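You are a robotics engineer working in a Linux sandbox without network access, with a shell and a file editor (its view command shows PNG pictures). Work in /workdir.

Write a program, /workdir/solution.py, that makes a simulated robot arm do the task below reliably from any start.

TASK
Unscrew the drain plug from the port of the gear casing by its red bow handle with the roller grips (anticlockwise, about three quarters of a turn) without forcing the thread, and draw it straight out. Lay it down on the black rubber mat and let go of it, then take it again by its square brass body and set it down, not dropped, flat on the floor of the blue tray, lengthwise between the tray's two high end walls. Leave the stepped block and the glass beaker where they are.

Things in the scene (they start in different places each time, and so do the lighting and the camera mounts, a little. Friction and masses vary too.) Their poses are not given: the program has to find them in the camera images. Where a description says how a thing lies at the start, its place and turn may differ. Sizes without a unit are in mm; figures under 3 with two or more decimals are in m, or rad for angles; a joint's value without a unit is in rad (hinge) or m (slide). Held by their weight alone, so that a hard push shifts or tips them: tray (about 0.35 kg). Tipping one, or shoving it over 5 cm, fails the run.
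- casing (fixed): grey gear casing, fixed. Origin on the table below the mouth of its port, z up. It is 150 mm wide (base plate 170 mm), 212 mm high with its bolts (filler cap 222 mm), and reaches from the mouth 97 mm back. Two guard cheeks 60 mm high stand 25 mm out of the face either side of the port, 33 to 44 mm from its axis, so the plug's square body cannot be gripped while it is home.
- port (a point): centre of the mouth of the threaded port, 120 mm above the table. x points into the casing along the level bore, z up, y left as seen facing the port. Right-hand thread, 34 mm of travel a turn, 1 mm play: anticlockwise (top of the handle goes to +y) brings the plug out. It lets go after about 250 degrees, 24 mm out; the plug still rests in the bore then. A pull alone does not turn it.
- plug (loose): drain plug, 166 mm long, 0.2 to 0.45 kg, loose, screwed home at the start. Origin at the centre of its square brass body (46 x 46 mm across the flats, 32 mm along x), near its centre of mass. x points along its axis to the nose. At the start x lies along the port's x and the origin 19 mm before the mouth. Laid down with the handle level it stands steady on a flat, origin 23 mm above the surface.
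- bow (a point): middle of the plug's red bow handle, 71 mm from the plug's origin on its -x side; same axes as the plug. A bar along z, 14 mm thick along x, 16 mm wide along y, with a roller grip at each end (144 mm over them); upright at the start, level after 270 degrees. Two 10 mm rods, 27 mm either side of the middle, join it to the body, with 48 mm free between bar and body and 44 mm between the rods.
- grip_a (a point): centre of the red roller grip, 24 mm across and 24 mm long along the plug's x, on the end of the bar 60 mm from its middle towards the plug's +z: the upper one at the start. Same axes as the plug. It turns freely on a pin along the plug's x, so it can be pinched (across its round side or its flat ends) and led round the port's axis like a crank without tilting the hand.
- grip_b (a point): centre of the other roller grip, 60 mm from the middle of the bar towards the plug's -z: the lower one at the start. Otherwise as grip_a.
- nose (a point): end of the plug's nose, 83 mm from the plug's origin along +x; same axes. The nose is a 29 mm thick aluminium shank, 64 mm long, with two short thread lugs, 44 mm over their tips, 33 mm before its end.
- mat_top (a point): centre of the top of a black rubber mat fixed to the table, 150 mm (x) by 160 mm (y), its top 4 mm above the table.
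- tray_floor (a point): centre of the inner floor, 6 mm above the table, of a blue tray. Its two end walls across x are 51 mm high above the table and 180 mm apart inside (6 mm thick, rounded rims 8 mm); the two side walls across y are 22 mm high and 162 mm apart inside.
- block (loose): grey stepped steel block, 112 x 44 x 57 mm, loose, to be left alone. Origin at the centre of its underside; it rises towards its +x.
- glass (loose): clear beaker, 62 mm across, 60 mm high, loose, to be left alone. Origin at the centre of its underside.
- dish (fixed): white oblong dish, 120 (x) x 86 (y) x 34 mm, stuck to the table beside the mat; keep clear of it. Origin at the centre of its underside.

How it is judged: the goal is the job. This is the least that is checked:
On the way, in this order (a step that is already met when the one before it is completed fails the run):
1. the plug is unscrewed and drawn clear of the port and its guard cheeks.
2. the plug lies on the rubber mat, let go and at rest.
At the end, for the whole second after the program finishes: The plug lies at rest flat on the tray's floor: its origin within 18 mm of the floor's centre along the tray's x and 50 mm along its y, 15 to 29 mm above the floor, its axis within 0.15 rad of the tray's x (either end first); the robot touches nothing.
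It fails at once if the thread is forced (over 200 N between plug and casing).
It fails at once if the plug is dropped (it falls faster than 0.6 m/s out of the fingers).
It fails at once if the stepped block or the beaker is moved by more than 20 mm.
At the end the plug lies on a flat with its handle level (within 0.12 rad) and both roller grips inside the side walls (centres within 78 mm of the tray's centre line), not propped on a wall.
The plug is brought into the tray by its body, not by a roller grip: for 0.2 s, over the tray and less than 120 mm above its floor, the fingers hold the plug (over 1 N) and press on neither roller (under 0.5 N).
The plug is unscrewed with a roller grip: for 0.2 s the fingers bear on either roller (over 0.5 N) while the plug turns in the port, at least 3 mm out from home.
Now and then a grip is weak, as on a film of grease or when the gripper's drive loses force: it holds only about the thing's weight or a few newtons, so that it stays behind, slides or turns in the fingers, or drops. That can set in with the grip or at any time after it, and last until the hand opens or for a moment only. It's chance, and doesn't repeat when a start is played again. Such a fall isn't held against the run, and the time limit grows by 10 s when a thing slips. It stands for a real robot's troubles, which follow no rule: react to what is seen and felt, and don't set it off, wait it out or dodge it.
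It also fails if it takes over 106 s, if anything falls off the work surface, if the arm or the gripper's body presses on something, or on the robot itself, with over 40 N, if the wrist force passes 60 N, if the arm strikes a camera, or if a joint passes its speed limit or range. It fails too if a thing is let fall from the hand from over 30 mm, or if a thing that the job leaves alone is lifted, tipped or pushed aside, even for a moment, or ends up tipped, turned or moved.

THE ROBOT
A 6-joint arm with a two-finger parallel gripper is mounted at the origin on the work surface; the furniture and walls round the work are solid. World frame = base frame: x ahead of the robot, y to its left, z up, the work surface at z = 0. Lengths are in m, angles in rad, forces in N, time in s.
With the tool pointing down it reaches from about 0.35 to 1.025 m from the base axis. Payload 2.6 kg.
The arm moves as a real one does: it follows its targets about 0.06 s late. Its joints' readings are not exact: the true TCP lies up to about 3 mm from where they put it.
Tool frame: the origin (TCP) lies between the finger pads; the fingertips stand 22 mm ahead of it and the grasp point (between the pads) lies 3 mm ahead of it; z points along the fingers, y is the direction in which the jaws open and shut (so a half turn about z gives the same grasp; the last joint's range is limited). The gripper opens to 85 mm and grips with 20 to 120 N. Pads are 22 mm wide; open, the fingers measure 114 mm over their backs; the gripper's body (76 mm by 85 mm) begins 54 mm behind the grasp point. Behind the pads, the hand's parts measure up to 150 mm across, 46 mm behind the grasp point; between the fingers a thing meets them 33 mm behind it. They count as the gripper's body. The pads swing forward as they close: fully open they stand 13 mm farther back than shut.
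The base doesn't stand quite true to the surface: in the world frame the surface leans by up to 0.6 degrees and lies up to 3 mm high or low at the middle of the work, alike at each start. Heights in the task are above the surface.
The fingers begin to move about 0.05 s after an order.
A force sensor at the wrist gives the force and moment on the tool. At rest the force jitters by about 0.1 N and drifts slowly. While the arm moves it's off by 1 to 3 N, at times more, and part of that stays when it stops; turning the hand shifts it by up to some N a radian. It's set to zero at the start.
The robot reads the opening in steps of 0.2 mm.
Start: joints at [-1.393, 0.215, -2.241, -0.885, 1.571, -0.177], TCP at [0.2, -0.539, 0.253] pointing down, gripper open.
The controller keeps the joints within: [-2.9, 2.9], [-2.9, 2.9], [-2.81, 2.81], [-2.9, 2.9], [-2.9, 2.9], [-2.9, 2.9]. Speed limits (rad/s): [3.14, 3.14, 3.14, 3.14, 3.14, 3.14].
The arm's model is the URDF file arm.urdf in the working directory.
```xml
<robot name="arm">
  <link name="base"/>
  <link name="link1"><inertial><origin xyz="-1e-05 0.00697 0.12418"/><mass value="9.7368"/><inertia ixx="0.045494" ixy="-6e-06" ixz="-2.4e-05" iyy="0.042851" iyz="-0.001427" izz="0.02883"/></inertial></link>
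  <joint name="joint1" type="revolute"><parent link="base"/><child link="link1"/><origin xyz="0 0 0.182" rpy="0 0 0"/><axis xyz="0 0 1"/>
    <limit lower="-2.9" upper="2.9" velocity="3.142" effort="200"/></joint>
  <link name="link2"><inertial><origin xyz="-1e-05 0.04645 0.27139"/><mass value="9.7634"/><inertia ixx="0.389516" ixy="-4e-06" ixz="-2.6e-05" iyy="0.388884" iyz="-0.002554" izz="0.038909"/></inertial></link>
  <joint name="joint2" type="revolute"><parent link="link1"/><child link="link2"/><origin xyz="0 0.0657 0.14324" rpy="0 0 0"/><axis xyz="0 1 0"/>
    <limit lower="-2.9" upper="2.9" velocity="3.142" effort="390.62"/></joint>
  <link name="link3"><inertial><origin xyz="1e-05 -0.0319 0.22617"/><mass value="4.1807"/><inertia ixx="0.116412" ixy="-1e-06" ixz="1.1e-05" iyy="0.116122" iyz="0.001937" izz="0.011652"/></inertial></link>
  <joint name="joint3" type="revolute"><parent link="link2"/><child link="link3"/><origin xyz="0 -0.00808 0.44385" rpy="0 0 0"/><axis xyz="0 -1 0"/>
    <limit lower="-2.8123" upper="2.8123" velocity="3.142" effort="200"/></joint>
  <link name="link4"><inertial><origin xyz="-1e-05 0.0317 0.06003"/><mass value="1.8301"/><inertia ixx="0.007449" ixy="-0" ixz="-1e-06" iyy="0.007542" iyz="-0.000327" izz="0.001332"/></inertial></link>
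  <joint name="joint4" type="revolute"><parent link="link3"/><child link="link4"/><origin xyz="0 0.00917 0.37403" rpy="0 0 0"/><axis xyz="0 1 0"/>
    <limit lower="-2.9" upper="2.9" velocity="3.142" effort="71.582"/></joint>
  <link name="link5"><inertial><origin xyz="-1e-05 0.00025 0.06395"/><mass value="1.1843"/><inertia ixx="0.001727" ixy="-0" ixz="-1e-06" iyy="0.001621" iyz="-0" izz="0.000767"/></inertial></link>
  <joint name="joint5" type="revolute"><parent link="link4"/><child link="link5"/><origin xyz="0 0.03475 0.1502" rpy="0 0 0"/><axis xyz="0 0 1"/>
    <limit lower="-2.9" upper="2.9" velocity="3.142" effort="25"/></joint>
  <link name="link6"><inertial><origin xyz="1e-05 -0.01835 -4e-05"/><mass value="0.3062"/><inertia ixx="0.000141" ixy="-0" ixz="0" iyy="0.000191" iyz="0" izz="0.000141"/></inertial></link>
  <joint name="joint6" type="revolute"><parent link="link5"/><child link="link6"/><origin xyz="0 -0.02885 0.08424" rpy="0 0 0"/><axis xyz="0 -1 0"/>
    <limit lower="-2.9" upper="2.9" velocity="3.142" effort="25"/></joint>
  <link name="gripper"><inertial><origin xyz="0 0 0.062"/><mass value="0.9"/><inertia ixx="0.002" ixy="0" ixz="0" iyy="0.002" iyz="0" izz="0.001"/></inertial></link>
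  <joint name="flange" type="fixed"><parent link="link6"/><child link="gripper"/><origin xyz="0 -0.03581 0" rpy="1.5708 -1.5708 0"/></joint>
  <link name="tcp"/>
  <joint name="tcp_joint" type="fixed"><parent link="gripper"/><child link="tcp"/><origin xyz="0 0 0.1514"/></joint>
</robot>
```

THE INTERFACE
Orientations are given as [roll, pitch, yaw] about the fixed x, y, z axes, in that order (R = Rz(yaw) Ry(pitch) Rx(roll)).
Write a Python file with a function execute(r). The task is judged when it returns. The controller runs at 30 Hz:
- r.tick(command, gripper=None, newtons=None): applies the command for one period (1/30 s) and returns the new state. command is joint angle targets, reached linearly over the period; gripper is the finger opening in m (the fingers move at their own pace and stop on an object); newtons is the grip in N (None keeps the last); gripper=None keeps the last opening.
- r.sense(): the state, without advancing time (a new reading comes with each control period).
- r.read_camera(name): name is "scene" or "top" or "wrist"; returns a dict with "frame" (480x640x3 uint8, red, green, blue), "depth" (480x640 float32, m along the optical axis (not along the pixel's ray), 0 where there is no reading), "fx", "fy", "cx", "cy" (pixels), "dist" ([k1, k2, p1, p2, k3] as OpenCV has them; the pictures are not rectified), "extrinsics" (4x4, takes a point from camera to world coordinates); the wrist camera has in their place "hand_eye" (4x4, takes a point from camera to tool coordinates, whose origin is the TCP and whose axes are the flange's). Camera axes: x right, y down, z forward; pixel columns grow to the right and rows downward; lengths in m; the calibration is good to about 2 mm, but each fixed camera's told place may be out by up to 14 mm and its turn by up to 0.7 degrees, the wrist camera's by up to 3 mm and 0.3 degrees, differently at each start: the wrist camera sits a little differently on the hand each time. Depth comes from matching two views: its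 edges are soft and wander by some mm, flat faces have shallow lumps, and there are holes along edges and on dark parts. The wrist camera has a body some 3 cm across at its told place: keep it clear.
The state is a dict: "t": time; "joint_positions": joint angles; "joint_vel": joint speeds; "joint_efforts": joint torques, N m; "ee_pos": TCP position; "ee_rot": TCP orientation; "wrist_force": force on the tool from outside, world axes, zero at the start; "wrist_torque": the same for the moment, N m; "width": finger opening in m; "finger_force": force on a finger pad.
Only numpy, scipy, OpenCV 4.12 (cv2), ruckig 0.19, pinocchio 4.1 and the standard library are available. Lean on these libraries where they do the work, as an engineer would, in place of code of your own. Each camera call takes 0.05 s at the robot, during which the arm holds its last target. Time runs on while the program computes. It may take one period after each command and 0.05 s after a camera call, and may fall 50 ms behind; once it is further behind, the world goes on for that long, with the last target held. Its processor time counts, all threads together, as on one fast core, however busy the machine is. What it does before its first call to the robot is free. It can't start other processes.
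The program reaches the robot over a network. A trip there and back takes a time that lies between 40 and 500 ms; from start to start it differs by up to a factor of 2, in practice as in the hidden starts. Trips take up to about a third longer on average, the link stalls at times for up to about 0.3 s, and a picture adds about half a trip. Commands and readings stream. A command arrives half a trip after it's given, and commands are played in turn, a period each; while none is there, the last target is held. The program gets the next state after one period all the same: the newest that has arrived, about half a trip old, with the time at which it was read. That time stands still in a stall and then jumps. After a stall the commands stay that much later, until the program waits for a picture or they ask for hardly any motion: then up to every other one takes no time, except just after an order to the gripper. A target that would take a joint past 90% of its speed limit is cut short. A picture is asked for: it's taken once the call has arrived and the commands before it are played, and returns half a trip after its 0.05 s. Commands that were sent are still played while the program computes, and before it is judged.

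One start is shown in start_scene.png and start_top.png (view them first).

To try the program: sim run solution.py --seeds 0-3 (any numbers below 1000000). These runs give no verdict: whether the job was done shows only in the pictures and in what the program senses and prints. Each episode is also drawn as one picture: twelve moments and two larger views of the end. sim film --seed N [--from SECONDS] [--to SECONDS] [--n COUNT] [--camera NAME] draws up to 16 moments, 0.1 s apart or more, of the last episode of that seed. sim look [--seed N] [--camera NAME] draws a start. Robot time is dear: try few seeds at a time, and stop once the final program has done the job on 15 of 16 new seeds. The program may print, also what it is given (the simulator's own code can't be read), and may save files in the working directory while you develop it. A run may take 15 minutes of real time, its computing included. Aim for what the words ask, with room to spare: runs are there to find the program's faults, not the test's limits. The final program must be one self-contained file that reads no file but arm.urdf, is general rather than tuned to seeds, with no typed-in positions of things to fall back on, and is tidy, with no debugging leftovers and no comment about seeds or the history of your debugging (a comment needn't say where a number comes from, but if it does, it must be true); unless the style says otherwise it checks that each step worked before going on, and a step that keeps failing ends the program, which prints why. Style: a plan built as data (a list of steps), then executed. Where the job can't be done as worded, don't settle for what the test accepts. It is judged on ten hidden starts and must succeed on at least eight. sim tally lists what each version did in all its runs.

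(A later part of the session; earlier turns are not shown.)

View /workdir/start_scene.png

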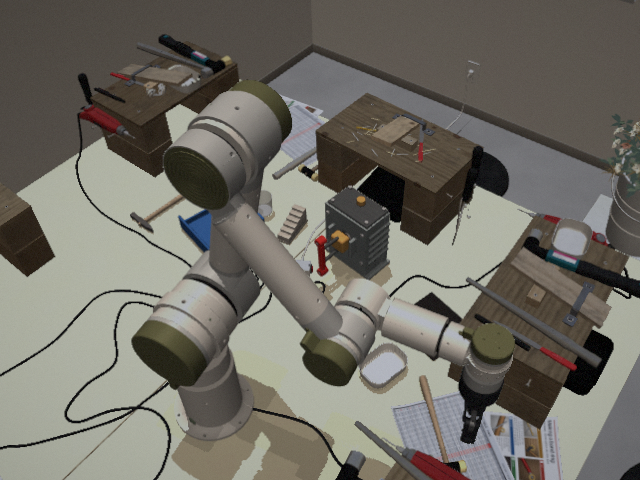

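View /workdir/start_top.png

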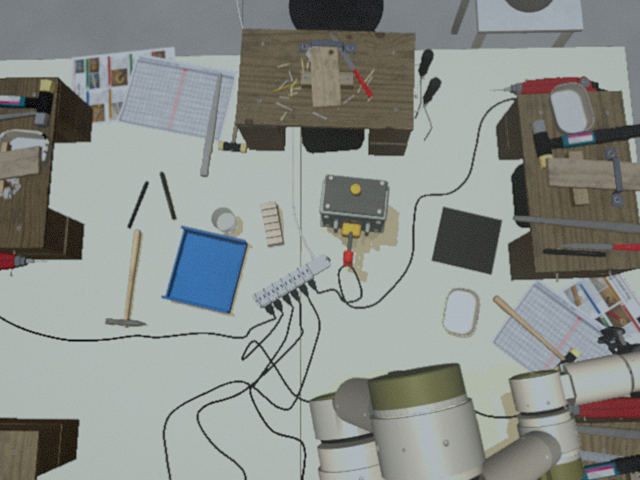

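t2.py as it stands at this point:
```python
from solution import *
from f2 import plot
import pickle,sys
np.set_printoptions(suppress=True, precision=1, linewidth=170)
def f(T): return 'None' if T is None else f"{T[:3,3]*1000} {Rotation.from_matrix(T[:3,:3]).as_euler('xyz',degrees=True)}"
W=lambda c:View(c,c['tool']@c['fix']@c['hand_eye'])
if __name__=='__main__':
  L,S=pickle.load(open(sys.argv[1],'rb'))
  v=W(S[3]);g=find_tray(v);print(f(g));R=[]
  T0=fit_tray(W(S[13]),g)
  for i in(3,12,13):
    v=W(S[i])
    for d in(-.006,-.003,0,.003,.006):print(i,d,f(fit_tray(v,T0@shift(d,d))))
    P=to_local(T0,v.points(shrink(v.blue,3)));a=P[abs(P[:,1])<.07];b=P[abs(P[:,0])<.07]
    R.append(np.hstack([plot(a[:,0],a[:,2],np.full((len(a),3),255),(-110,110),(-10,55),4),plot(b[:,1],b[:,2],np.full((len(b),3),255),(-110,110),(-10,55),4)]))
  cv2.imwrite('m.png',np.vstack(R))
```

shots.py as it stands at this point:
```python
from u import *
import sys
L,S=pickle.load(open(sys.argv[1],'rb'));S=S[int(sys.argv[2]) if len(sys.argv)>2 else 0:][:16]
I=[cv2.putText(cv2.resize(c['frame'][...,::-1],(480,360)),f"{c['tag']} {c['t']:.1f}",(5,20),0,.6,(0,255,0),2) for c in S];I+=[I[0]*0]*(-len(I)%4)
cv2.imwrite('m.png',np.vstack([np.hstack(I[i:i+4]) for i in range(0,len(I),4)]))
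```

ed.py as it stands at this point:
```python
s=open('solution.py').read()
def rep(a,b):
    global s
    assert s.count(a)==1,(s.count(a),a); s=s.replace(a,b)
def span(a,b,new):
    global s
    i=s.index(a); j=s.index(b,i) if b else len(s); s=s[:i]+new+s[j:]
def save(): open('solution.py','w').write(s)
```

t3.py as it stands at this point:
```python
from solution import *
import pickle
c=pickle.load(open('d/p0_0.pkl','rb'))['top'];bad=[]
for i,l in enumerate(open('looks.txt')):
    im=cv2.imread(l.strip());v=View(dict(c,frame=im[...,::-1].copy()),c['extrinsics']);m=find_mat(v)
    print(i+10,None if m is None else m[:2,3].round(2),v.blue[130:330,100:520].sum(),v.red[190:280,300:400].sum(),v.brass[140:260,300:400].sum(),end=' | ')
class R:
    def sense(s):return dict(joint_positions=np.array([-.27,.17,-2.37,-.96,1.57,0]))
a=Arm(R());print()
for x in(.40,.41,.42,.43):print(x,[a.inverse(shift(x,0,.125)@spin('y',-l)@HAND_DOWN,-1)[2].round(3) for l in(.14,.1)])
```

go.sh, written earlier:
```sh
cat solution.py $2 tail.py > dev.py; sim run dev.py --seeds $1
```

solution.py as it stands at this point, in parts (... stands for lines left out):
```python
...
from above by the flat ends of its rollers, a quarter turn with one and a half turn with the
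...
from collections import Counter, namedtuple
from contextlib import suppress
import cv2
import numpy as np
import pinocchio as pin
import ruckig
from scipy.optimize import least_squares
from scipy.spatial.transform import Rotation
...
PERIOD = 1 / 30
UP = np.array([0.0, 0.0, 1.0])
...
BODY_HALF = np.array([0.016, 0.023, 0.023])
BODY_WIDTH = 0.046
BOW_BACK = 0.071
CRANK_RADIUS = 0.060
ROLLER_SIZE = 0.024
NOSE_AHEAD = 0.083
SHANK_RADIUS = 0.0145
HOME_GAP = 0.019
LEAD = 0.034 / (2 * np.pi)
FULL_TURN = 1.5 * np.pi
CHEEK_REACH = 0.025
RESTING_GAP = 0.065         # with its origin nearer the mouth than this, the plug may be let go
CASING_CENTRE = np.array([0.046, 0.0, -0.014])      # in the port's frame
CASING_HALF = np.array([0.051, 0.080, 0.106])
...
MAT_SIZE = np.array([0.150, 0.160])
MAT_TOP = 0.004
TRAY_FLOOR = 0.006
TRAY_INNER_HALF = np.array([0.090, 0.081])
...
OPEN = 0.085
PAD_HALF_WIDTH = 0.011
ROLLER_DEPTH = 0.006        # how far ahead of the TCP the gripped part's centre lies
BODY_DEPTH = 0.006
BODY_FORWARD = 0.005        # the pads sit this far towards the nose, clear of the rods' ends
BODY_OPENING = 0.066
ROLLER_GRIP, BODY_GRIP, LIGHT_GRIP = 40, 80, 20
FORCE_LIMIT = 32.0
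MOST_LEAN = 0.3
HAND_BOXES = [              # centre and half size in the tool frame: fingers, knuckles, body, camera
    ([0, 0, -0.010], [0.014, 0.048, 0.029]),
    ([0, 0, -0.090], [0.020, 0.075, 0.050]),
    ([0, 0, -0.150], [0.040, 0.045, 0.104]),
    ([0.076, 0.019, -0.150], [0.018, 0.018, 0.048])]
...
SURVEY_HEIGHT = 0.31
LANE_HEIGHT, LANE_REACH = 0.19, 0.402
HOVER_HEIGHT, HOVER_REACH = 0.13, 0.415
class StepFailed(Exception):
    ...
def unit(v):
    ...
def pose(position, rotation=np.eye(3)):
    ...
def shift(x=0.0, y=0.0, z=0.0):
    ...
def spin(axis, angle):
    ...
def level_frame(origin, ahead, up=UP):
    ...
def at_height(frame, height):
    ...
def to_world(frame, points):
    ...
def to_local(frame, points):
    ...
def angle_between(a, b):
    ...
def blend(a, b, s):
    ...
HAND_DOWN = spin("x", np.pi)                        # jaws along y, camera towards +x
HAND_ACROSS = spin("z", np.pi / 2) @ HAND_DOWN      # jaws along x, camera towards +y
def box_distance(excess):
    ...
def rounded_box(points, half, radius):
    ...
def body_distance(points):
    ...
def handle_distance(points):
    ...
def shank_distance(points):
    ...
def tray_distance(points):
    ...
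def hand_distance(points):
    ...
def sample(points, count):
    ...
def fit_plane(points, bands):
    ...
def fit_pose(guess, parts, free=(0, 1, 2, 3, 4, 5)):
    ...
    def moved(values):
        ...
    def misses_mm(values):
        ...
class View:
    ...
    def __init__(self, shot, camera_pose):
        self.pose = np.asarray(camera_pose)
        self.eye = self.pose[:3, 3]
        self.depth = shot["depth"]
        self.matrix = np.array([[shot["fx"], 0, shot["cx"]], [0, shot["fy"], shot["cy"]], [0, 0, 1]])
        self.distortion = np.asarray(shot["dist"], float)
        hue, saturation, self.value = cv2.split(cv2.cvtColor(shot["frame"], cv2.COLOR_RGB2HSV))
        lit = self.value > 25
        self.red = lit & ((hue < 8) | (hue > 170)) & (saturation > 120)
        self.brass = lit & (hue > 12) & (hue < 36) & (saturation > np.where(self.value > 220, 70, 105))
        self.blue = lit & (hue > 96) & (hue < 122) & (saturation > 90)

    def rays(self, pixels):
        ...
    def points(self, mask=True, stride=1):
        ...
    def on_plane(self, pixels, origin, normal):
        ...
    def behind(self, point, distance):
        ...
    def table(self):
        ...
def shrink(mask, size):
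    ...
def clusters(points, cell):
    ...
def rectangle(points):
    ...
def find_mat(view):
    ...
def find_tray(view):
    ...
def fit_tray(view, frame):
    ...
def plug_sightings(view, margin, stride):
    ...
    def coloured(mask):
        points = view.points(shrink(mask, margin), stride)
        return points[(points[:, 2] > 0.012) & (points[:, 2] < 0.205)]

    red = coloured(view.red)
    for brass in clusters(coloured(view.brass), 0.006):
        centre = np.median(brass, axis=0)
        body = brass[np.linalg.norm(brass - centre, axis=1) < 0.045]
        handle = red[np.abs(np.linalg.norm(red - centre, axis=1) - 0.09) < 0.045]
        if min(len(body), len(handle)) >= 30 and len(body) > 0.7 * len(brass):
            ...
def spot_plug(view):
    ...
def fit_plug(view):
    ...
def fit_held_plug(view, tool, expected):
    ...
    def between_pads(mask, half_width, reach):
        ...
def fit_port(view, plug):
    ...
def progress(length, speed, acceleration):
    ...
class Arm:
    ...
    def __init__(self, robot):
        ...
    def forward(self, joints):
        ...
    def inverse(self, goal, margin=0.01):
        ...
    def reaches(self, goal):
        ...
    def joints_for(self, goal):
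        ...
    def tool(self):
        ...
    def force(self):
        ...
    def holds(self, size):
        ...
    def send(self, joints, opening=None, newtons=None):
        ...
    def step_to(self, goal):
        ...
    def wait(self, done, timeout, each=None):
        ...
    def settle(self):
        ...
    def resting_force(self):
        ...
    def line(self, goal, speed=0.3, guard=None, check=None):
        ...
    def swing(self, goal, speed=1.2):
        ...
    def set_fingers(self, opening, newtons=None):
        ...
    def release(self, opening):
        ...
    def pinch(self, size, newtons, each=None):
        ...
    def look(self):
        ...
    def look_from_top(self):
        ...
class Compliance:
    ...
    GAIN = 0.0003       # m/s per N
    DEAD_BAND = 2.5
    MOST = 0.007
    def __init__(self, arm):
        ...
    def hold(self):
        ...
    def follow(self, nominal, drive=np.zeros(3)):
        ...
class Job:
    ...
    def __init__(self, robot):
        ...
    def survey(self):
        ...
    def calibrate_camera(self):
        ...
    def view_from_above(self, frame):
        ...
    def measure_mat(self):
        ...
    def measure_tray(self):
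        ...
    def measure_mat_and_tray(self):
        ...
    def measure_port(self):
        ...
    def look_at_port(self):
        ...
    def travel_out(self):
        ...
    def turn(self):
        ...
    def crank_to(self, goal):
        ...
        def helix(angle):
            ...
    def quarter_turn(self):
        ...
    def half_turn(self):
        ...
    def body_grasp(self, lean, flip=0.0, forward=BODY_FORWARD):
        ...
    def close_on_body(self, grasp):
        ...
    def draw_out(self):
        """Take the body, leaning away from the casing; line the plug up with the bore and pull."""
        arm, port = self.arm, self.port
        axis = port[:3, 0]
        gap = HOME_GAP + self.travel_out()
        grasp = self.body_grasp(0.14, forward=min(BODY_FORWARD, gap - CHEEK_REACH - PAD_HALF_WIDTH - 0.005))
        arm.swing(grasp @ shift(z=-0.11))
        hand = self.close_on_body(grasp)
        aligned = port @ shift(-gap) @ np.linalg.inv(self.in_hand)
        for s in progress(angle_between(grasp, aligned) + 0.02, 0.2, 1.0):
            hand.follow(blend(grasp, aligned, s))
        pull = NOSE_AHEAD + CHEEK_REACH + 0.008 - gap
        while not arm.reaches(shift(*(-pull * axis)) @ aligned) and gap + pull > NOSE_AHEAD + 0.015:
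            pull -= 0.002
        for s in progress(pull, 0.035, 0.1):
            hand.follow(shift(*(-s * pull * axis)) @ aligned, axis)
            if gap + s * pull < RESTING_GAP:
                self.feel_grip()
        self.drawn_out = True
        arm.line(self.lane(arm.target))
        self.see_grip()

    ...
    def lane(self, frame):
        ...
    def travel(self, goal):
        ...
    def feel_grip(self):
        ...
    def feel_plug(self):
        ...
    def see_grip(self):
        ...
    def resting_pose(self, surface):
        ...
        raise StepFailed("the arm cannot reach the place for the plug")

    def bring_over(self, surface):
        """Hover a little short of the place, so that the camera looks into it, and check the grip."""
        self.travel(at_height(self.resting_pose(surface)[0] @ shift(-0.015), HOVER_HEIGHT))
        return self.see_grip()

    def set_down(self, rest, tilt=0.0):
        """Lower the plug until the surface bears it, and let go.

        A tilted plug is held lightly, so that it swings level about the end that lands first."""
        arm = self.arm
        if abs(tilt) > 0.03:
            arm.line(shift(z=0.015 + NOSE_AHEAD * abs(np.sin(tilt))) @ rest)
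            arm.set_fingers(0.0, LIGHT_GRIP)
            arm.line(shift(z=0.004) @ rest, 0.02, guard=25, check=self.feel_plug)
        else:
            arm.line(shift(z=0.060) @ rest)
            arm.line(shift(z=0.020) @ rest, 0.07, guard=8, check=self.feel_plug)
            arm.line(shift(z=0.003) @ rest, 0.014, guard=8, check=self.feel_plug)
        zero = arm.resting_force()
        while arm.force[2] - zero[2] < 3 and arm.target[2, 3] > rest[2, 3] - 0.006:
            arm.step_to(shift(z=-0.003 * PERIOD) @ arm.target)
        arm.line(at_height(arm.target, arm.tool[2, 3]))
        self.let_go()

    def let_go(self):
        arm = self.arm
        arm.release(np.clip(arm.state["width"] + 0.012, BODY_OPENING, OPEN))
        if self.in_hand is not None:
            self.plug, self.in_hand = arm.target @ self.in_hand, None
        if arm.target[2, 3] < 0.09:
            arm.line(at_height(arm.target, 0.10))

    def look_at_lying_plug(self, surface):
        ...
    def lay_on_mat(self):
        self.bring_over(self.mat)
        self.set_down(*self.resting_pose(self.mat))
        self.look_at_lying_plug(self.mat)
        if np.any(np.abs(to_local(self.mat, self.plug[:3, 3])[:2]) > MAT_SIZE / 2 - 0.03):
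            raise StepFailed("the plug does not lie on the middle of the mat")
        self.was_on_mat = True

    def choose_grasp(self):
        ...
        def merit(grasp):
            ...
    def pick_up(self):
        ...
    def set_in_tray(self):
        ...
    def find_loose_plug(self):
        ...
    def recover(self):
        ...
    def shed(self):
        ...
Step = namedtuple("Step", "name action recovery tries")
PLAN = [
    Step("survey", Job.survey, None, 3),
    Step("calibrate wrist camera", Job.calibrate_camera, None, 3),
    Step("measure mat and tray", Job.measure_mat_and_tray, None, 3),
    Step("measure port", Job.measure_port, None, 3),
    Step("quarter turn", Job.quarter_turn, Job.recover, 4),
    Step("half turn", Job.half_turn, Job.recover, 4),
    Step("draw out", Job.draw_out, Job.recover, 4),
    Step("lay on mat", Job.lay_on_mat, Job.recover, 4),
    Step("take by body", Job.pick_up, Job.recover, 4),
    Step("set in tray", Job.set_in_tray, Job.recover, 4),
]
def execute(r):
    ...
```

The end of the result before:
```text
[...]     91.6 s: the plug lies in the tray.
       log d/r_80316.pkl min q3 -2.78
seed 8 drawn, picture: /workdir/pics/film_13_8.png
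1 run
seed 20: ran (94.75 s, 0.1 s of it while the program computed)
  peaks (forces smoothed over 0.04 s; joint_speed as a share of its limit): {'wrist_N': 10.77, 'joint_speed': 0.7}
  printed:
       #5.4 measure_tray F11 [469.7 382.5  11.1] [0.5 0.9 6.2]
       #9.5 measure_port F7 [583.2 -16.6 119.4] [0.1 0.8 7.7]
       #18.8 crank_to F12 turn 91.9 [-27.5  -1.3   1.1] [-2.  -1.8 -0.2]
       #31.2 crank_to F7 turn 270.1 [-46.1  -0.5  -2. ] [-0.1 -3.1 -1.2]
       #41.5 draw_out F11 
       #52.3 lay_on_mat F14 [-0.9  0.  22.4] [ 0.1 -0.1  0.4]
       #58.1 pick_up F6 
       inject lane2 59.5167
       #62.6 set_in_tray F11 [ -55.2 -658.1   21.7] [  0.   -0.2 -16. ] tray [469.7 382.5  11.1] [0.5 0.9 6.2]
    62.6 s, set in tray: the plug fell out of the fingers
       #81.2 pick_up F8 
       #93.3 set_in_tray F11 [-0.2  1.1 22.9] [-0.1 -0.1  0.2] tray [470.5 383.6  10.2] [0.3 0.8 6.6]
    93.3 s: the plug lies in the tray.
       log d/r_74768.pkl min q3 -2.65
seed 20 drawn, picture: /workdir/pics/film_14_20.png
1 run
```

```bash
cd /workdir; python3 - <<'E'
from t2 import *
L,S=pickle.load(open('d/r_80316.pkl','rb'))
class R:
    def sense(s):return L[0][2]
a=Arm(R())
for tag,q,s in L:
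    if 51.6<s['t']<53.5: print(round(s['t'],2),round(a.forward(q)[2,3]*1000,1),round(s['ee_pos'][2]*1000,1),s['wrist_force'],round(s['width']*1000))
E
sed -i 's/gap + pull > NOSE_AHEAD + 0.015/gap + pull > NOSE_AHEAD + 0.008/' solution.py; sh go.sh 71 | tee o.txt; python3 shots.py $(grep -o 'd/r_[0-9]*.pkl' o.txt)
```

View /workdir/m.png

```text
51.61 36.4 37.7 [-7.4  6.7 16.7] 45
51.64 36.4 37.7 [-7.6  6.7 16.8] 45
51.67 36.4 37.7 [-7.5  6.7 17. ] 45
51.7 36.4 37.7 [-7.6  6.8 16.8] 45
51.75 36.4 37.7 [-7.2  6.7 16.8] 45
51.78 36.4 37.8 [-7.4  6.8 16.9] 45
51.82 36.4 37.7 [-7.4  6.7 16.7] 45
51.83 36.4 37.7 [-7.4  6.8 16.7] 45
51.87 36.4 37.7 [-7.4  6.7 16.8] 45
51.91 36.4 37.7 [-7.4  6.5 16.9] 45
51.94 36.4 37.7 [-7.5  6.5 16.9] 45
51.98 36.4 37.7 [-7.6  6.7 16.6] 45
52.01 36.4 37.7 [-7.6  6.6 16.9] 45
52.05 36.4 37.7 [-7.5  6.6 17. ] 45
52.08 36.4 37.7 [-7.6  6.6 16.8] 45
52.1 36.4 37.7 [-7.4  6.7 16.8] 45
52.13 36.4 37.7 [-7.3  6.7 16.7] 45
52.18 36.4 37.7 [-7.3  6.6 16.6] 45
52.21 36.4 37.7 [-7.6  6.6 17. ] 45
52.24 36.3 37.7 [-7.4  6.8 16.9] 45
52.27 36.2 37.7 [-7.6  6.6 16.7] 45
52.3 36.1 37.7 [-7.5  6.8 16.8] 45
52.33 36.0 37.7 [-7.7  6.8 16.8] 45
52.38 35.9 37.7 [-7.4  6.6 16.8] 45
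52.4 35.8 37.7 [-7.6  6.7 16.8] 45
52.41 35.7 37.7 [-7.4  6.7 16.6] 45
52.44 35.6 37.7 [-7.4  6.6 16.7] 45
52.52 35.5 37.7 [-7.3  6.8 16.7] 45
52.54 35.4 37.7 [-7.5  6.6 16.9] 45
52.58 35.3 37.7 [-8.1  7.2 18. ] 45
52.61 35.2 37.7 [-8.9  7.7 19.8] 45
52.64 35.3 37.7 [-9.3  8.  20.5] 45
52.67 35.7 37.7 [-9.8  8.5 21.8] 45
52.7 36.5 37.7 [-10.4   8.7  22.8] 45
52.75 37.2 37.7 [-11.4   9.4  24.5] 45
52.77 37.7 37.7 [-11.2   9.7  25.3] 45
52.81 37.7 37.7 [-12.1  10.1  26.4] 45
52.85 37.7 37.7 [-12.9  10.5  27.7] 45
52.88 37.7 37.7 [-12.9  10.4  27.4] 45
52.92 37.7 37.7 [-12.6  10.3  27.1] 45
52.95 37.7 37.7 [-12.8  10.6  27.6] 45
52.97 37.7 37.7 [-12.5  10.5  27.2] 45
52.98 37.7 37.7 [-12.3  10.1  26.2] 45
52.98 37.7 37.7 [-12.3  10.1  26.2] 45
52.98 37.7 37.7 [-12.3  10.1  26.2] 45
52.98 37.7 37.7 [-12.3  10.1  26.2] 45
53.14 37.7 36.8 [ 1.5 -0.3 -0.9] 56
53.17 37.7 37.0 [ 2.5 -0.6 -0. ] 60
53.21 37.7 37.2 [ 4.1 -0.7  0.5] 65
53.24 37.8 36.7 [2.6 0.1 0.1] 66
53.28 38.2 36.0 [ 2.5 -0.3 -0.8] 66
53.32 39.2 35.9 [ 2.7 -0.4 -0.4] 66
53.35 41.2 36.1 [ 2.5  0.6 -0. ] 66
53.38 44.2 36.5 [ 2.7 -0.2  0.2] 66
53.42 48.3 36.8 [ 3.  -0.3  0.4] 66
53.45 53.3 37.0 [ 2.6 -0.2  0.7] 66
53.48 59.2 37.2 [ 2.7 -0.2  0.1] 66
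seed 71: ran (73.14 s, 0.07 s of it while the program computed)
  peaks (forces smoothed over 0.04 s; joint_speed as a share of its limit): {'wrist_N': 15.5, 'joint_speed': 0.7}
  printed:
       #5.7 measure_tray F6 [513.7 360.6   9.2] [-0.3  0.7 -8.6]
       #9.9 measure_port F6 [578.  -54.6 117.8] [0.2 0.5 4. ]
       #19.5 crank_to F10 turn 90.8 [-27.3  -2.1   1.5] [-0.8 -1.5 -0. ]
       #32.0 crank_to F6 turn 269.7 [-45.1  -1.3  -0.8] [ 0.3 -2.8 -1.3]
       #42.6 draw_out F11 
       #53.3 lay_on_mat F17 [-1.  -0.2 22.8] [ 0.2 -0.1  0.1]
       #58.8 pick_up F8 
       #71.6 set_in_tray F9 [-0.5 -0.6 23.1] [-0.1 -0.1  0.1] tray [514.  362.6   8.1] [-0.2  0.7 -8.7]
    71.6 s: the plug lies in the tray.
       log d/r_75098.pkl min q3 -2.66
seed 71 drawn, picture: /workdir/pics/film_15_71.png
1 run
```

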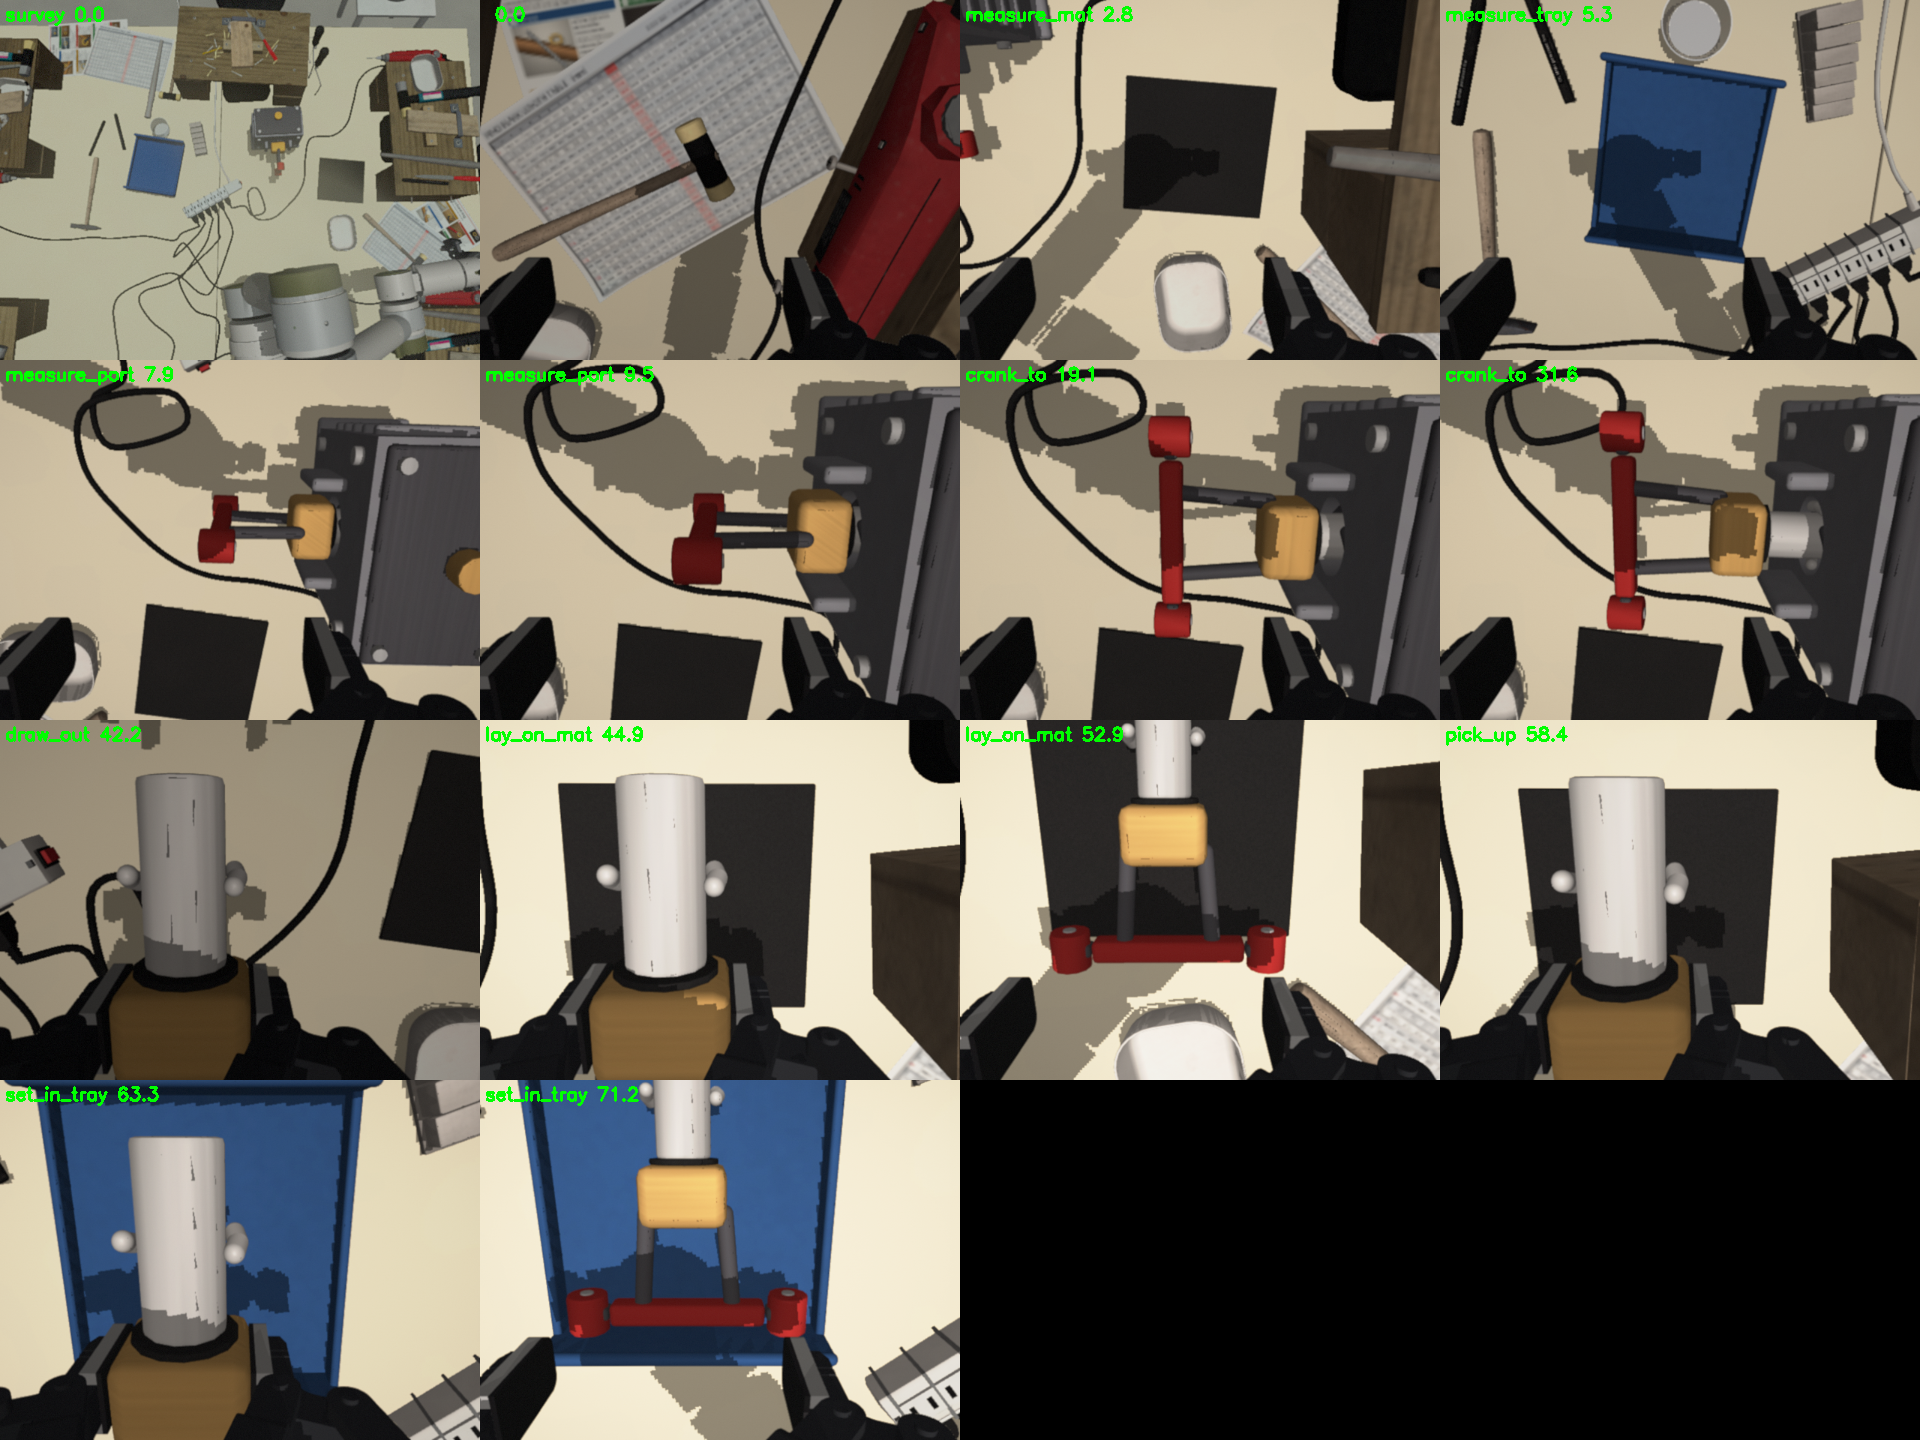

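```bash
cd /workdir; cat > e4.py <<'E'
from ed import *
rep('((hue < 8) | (hue > 170)) & (saturation > 120)','((hue < 9) | (hue > 170)) & (saturation > np.where(self.value > 130, 75, 120))')
rep('(hue < 122) & (saturation > 90)','(hue < 122) & (saturation > np.where(self.value > 130, 60, 90))')
rep('len(handle)) >= 30','len(handle)) >= 20')
span('    def set_down','    def let_go','''    def lower_by_feel(self, rest, touch):
        """Sink, slowly near `rest`, until a force of `touch` lasts; gives the height above `rest`."""
        arm = self.arm
        zero = arm.resting_force()
        pressed = 0
        while pressed < 5 and arm.target[2, 3] > rest[2, 3] - 0.006:
            self.feel_plug()
            pressed = pressed + 1 if arm.force[2] - zero[2] > touch else 0
            speed = 0 if pressed else np.interp(arm.target[2, 3] - rest[2, 3], [0.003, 0.007], [0.003, 0.013])
            arm.step_to(shift(z=-speed * PERIOD) @ arm.target)
        return arm.tool[2, 3] - rest[2, 3]

    def set_down(self, rest, tilt=0.0):
        """Lower the plug until the surface bears it, and let go.

        A tilted plug is held lightly, so that it swings level about the end that lands first."""
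        arm = self.arm
        tilted = abs(tilt) > 0.03
        overhang = NOSE_AHEAD * abs(np.sin(tilt))
        above = shift(z=max(0.06, 0.02 + overhang)) @ rest
        arm.line(above)
        arm.line(shift(z=0.02 + overhang) @ rest, 0.07, guard=8, check=self.feel_plug)
        if tilted:
            arm.set_fingers(0.0, LIGHT_GRIP)
        if self.lower_by_feel(rest, 12 if tilted else 3) > (0.02 if tilted else 0.007):
            arm.line(above, 0.1)
            raise StepFailed("the plug touched down too high")
        self.let_go()

''')
rep('''        self.bring_over(self.mat)
''','''        points = to_local(self.mat, self.bring_over(self.mat).points(stride=4))
        heights = points[np.all(np.abs(points) < [0.06, 0.06, 0.01], axis=1), 2]
        if len(heights) > 100:
            self.mat = self.mat @ shift(z=np.median(heights))
''')
save()
E
python3 e4.py; python3 - <<'E'
from t2 import *
import glob
for n in glob.glob('d/r_*'):
    L,S=pickle.load(open(n,'rb'));v=View(S[0],S[0]['extrinsics']);c=[c for c in S if c['tag']=='measure_tray'][0]
    print(f(spot_plug(v)),f(fit_plug(W(S[4]))),f(find_tray(v)),f(fit_tray(W(c),find_tray(W(c)))),find_mat(v) is not None)
E
python3 t3.py | grep -c None
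cat > i3.py <<'E'

_cg=Job.choose_grasp; _n=[]
def _c(j):
    _n.append(1)
    return j.body_grasp(.55) if len(_n)==1 else _cg(j)
Job.choose_grasp=_c
E
sh go.sh 17 i3.py
```

```text
[582.5  22.5 128.1] [ 0.   0.  -3.9] [576.6  25.3 121.5] [89.8 -0.9 -3.6] [424.2 406.5  14.8] [-0.1  0.3  8.8] [423.8 409.   12.5] [0.1 0.8 8. ] True
[578.1  40.2 124.3] [ 0.   0.  -8.3] [567.   38.6 119.1] [89.7 -1.  -8. ] [ 479.6 -288.8    8.7] [ 0.3 -0.1  1.4] [ 465.7 -289.2    7.1] [0.1 1.  1.4] True
[605.3 -57.1 121.1] [  0.    0.  -10.9] [590.4 -55.7 119.1] [89.8 -0.8 -9.9] [477.  370.4  13.2] [  0.1   0.7 -13.1] [462.7 369.9  10.5] [  0.3   0.8 -13. ] True
[549.2 -17.5 112.4] [ 0.   0.  15.4] [552.1 -39.  119.2] [-90.   -1.2  12.4] [ 467.7 -265.7   -3.1] [ 0.6  0.6 -1.2] [ 472.  -282.9    6.8] [ 0.5  1.  -1.6] True
[548.5  25.7 124. ] [0.  0.  6.7] [530.1  19.6 117.5] [-89.8  -1.    4.7] [ 477.1 -282.8   11.3] [ 0.4  0.4 -7. ] [ 460.4 -283.8    4.4] [ 0.   0.7 -6.7] True
[517.6 -10.1 125.2] [0.  0.  9.8] [511.7  -5.6 119.8] [89.9 -1.1  8.1] [460.2 379.7  15.7] [ 0.1  0.5 -3.1] [455.1 380.   10.7] [-0.2  0.8 -2.8] True
[554.4 -52.4 118.4] [0.  0.  4.9] [559.7 -57.4 118.9] [89.7 -1.1  4. ] [508.3 369.8   9.2] [ 0.3  0.7 -8.9] [513.7 360.6   9.2] [-0.3  0.7 -8.6] True
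[568.7 -30.1 124. ] [0.  0.  8.8] [564.1 -19.5 119.9] [89.9 -0.9  8. ] [468.6 372.4  12.3] [-0.2  0.7  7.1] [469.7 382.5  11.1] [0.5 0.9 6.2] True
[581.7  19.1 126.6] [0.  0.  0.6] [573.4  30.5 119.2] [-89.9  -0.9   1.9] [522.8 357.5  17.1] [-0.1  0.7 12.1] [521.5 363.5  11.7] [ 0.3  0.7 12.7] True
[600.9  38.5 110.4] [ 0.   0.  -6.9] [604.8  34.7 116.4] [89.9 -0.8 -6.5] [ 476.1 -286.2   -4.1] [ 0.1  0.8 -9.9] [ 481.8 -288.6    2.9] [ 0.1  1.  -8. ] True
[575.2  -1.5 109.3] [ 0.   0.  -6.5] [569.   -0.7 118.5] [89.9 -1.  -6.3] [428.9 410.1   2.5] [0.3 0.5 9.1] [422.6 404.8   9.8] [0.2 0.8 9.6] True
0
seed 17: ran (87.57 s, 0.08 s of it while the program computed)
  peaks (forces smoothed over 0.04 s; joint_speed as a share of its limit): {'wrist_N': 10.34, 'joint_speed': 0.69}
  printed:
       #2.9 measure_tray F7 [ 416.3 -268.3    8.1] [  0.    0.8 -13.7]
       #10.5 measure_port F5 [595.7  -8.2 120.8] [ 0.2  0.6 -4. ]
       #20.0 crank_to F10 turn 91.6 [-28.2  -1.6   0. ] [-1.6 -1.6 -0.2]
       #32.4 crank_to F10 turn 269.3 [-44.4  -0.8  -0.8] [ 0.7 -3.1 -1.2]
       #42.8 draw_out F10 
       #53.4 lay_on_mat F10 [-0.8 -0.1 21.9] [ 0.  -0.1  0.1]
       #60.1 pick_up F9 
    60.1 s, take by body: the fingers closed to 50 mm, not 46 mm
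       #73.5 pick_up F14 
       #86.1 set_in_tray F9 [-1.  -0.6 22.9] [-0.2 -0.1 -0.2] tray [ 417.6 -268.1    9.5] [  0.    0.7 -13.7]
    86.1 s: the plug lies in the tray.
       log d/r_70406.pkl min q3 -2.66
seed 17 drawn, picture: /workdir/pics/film_16_17.png
1 run
```

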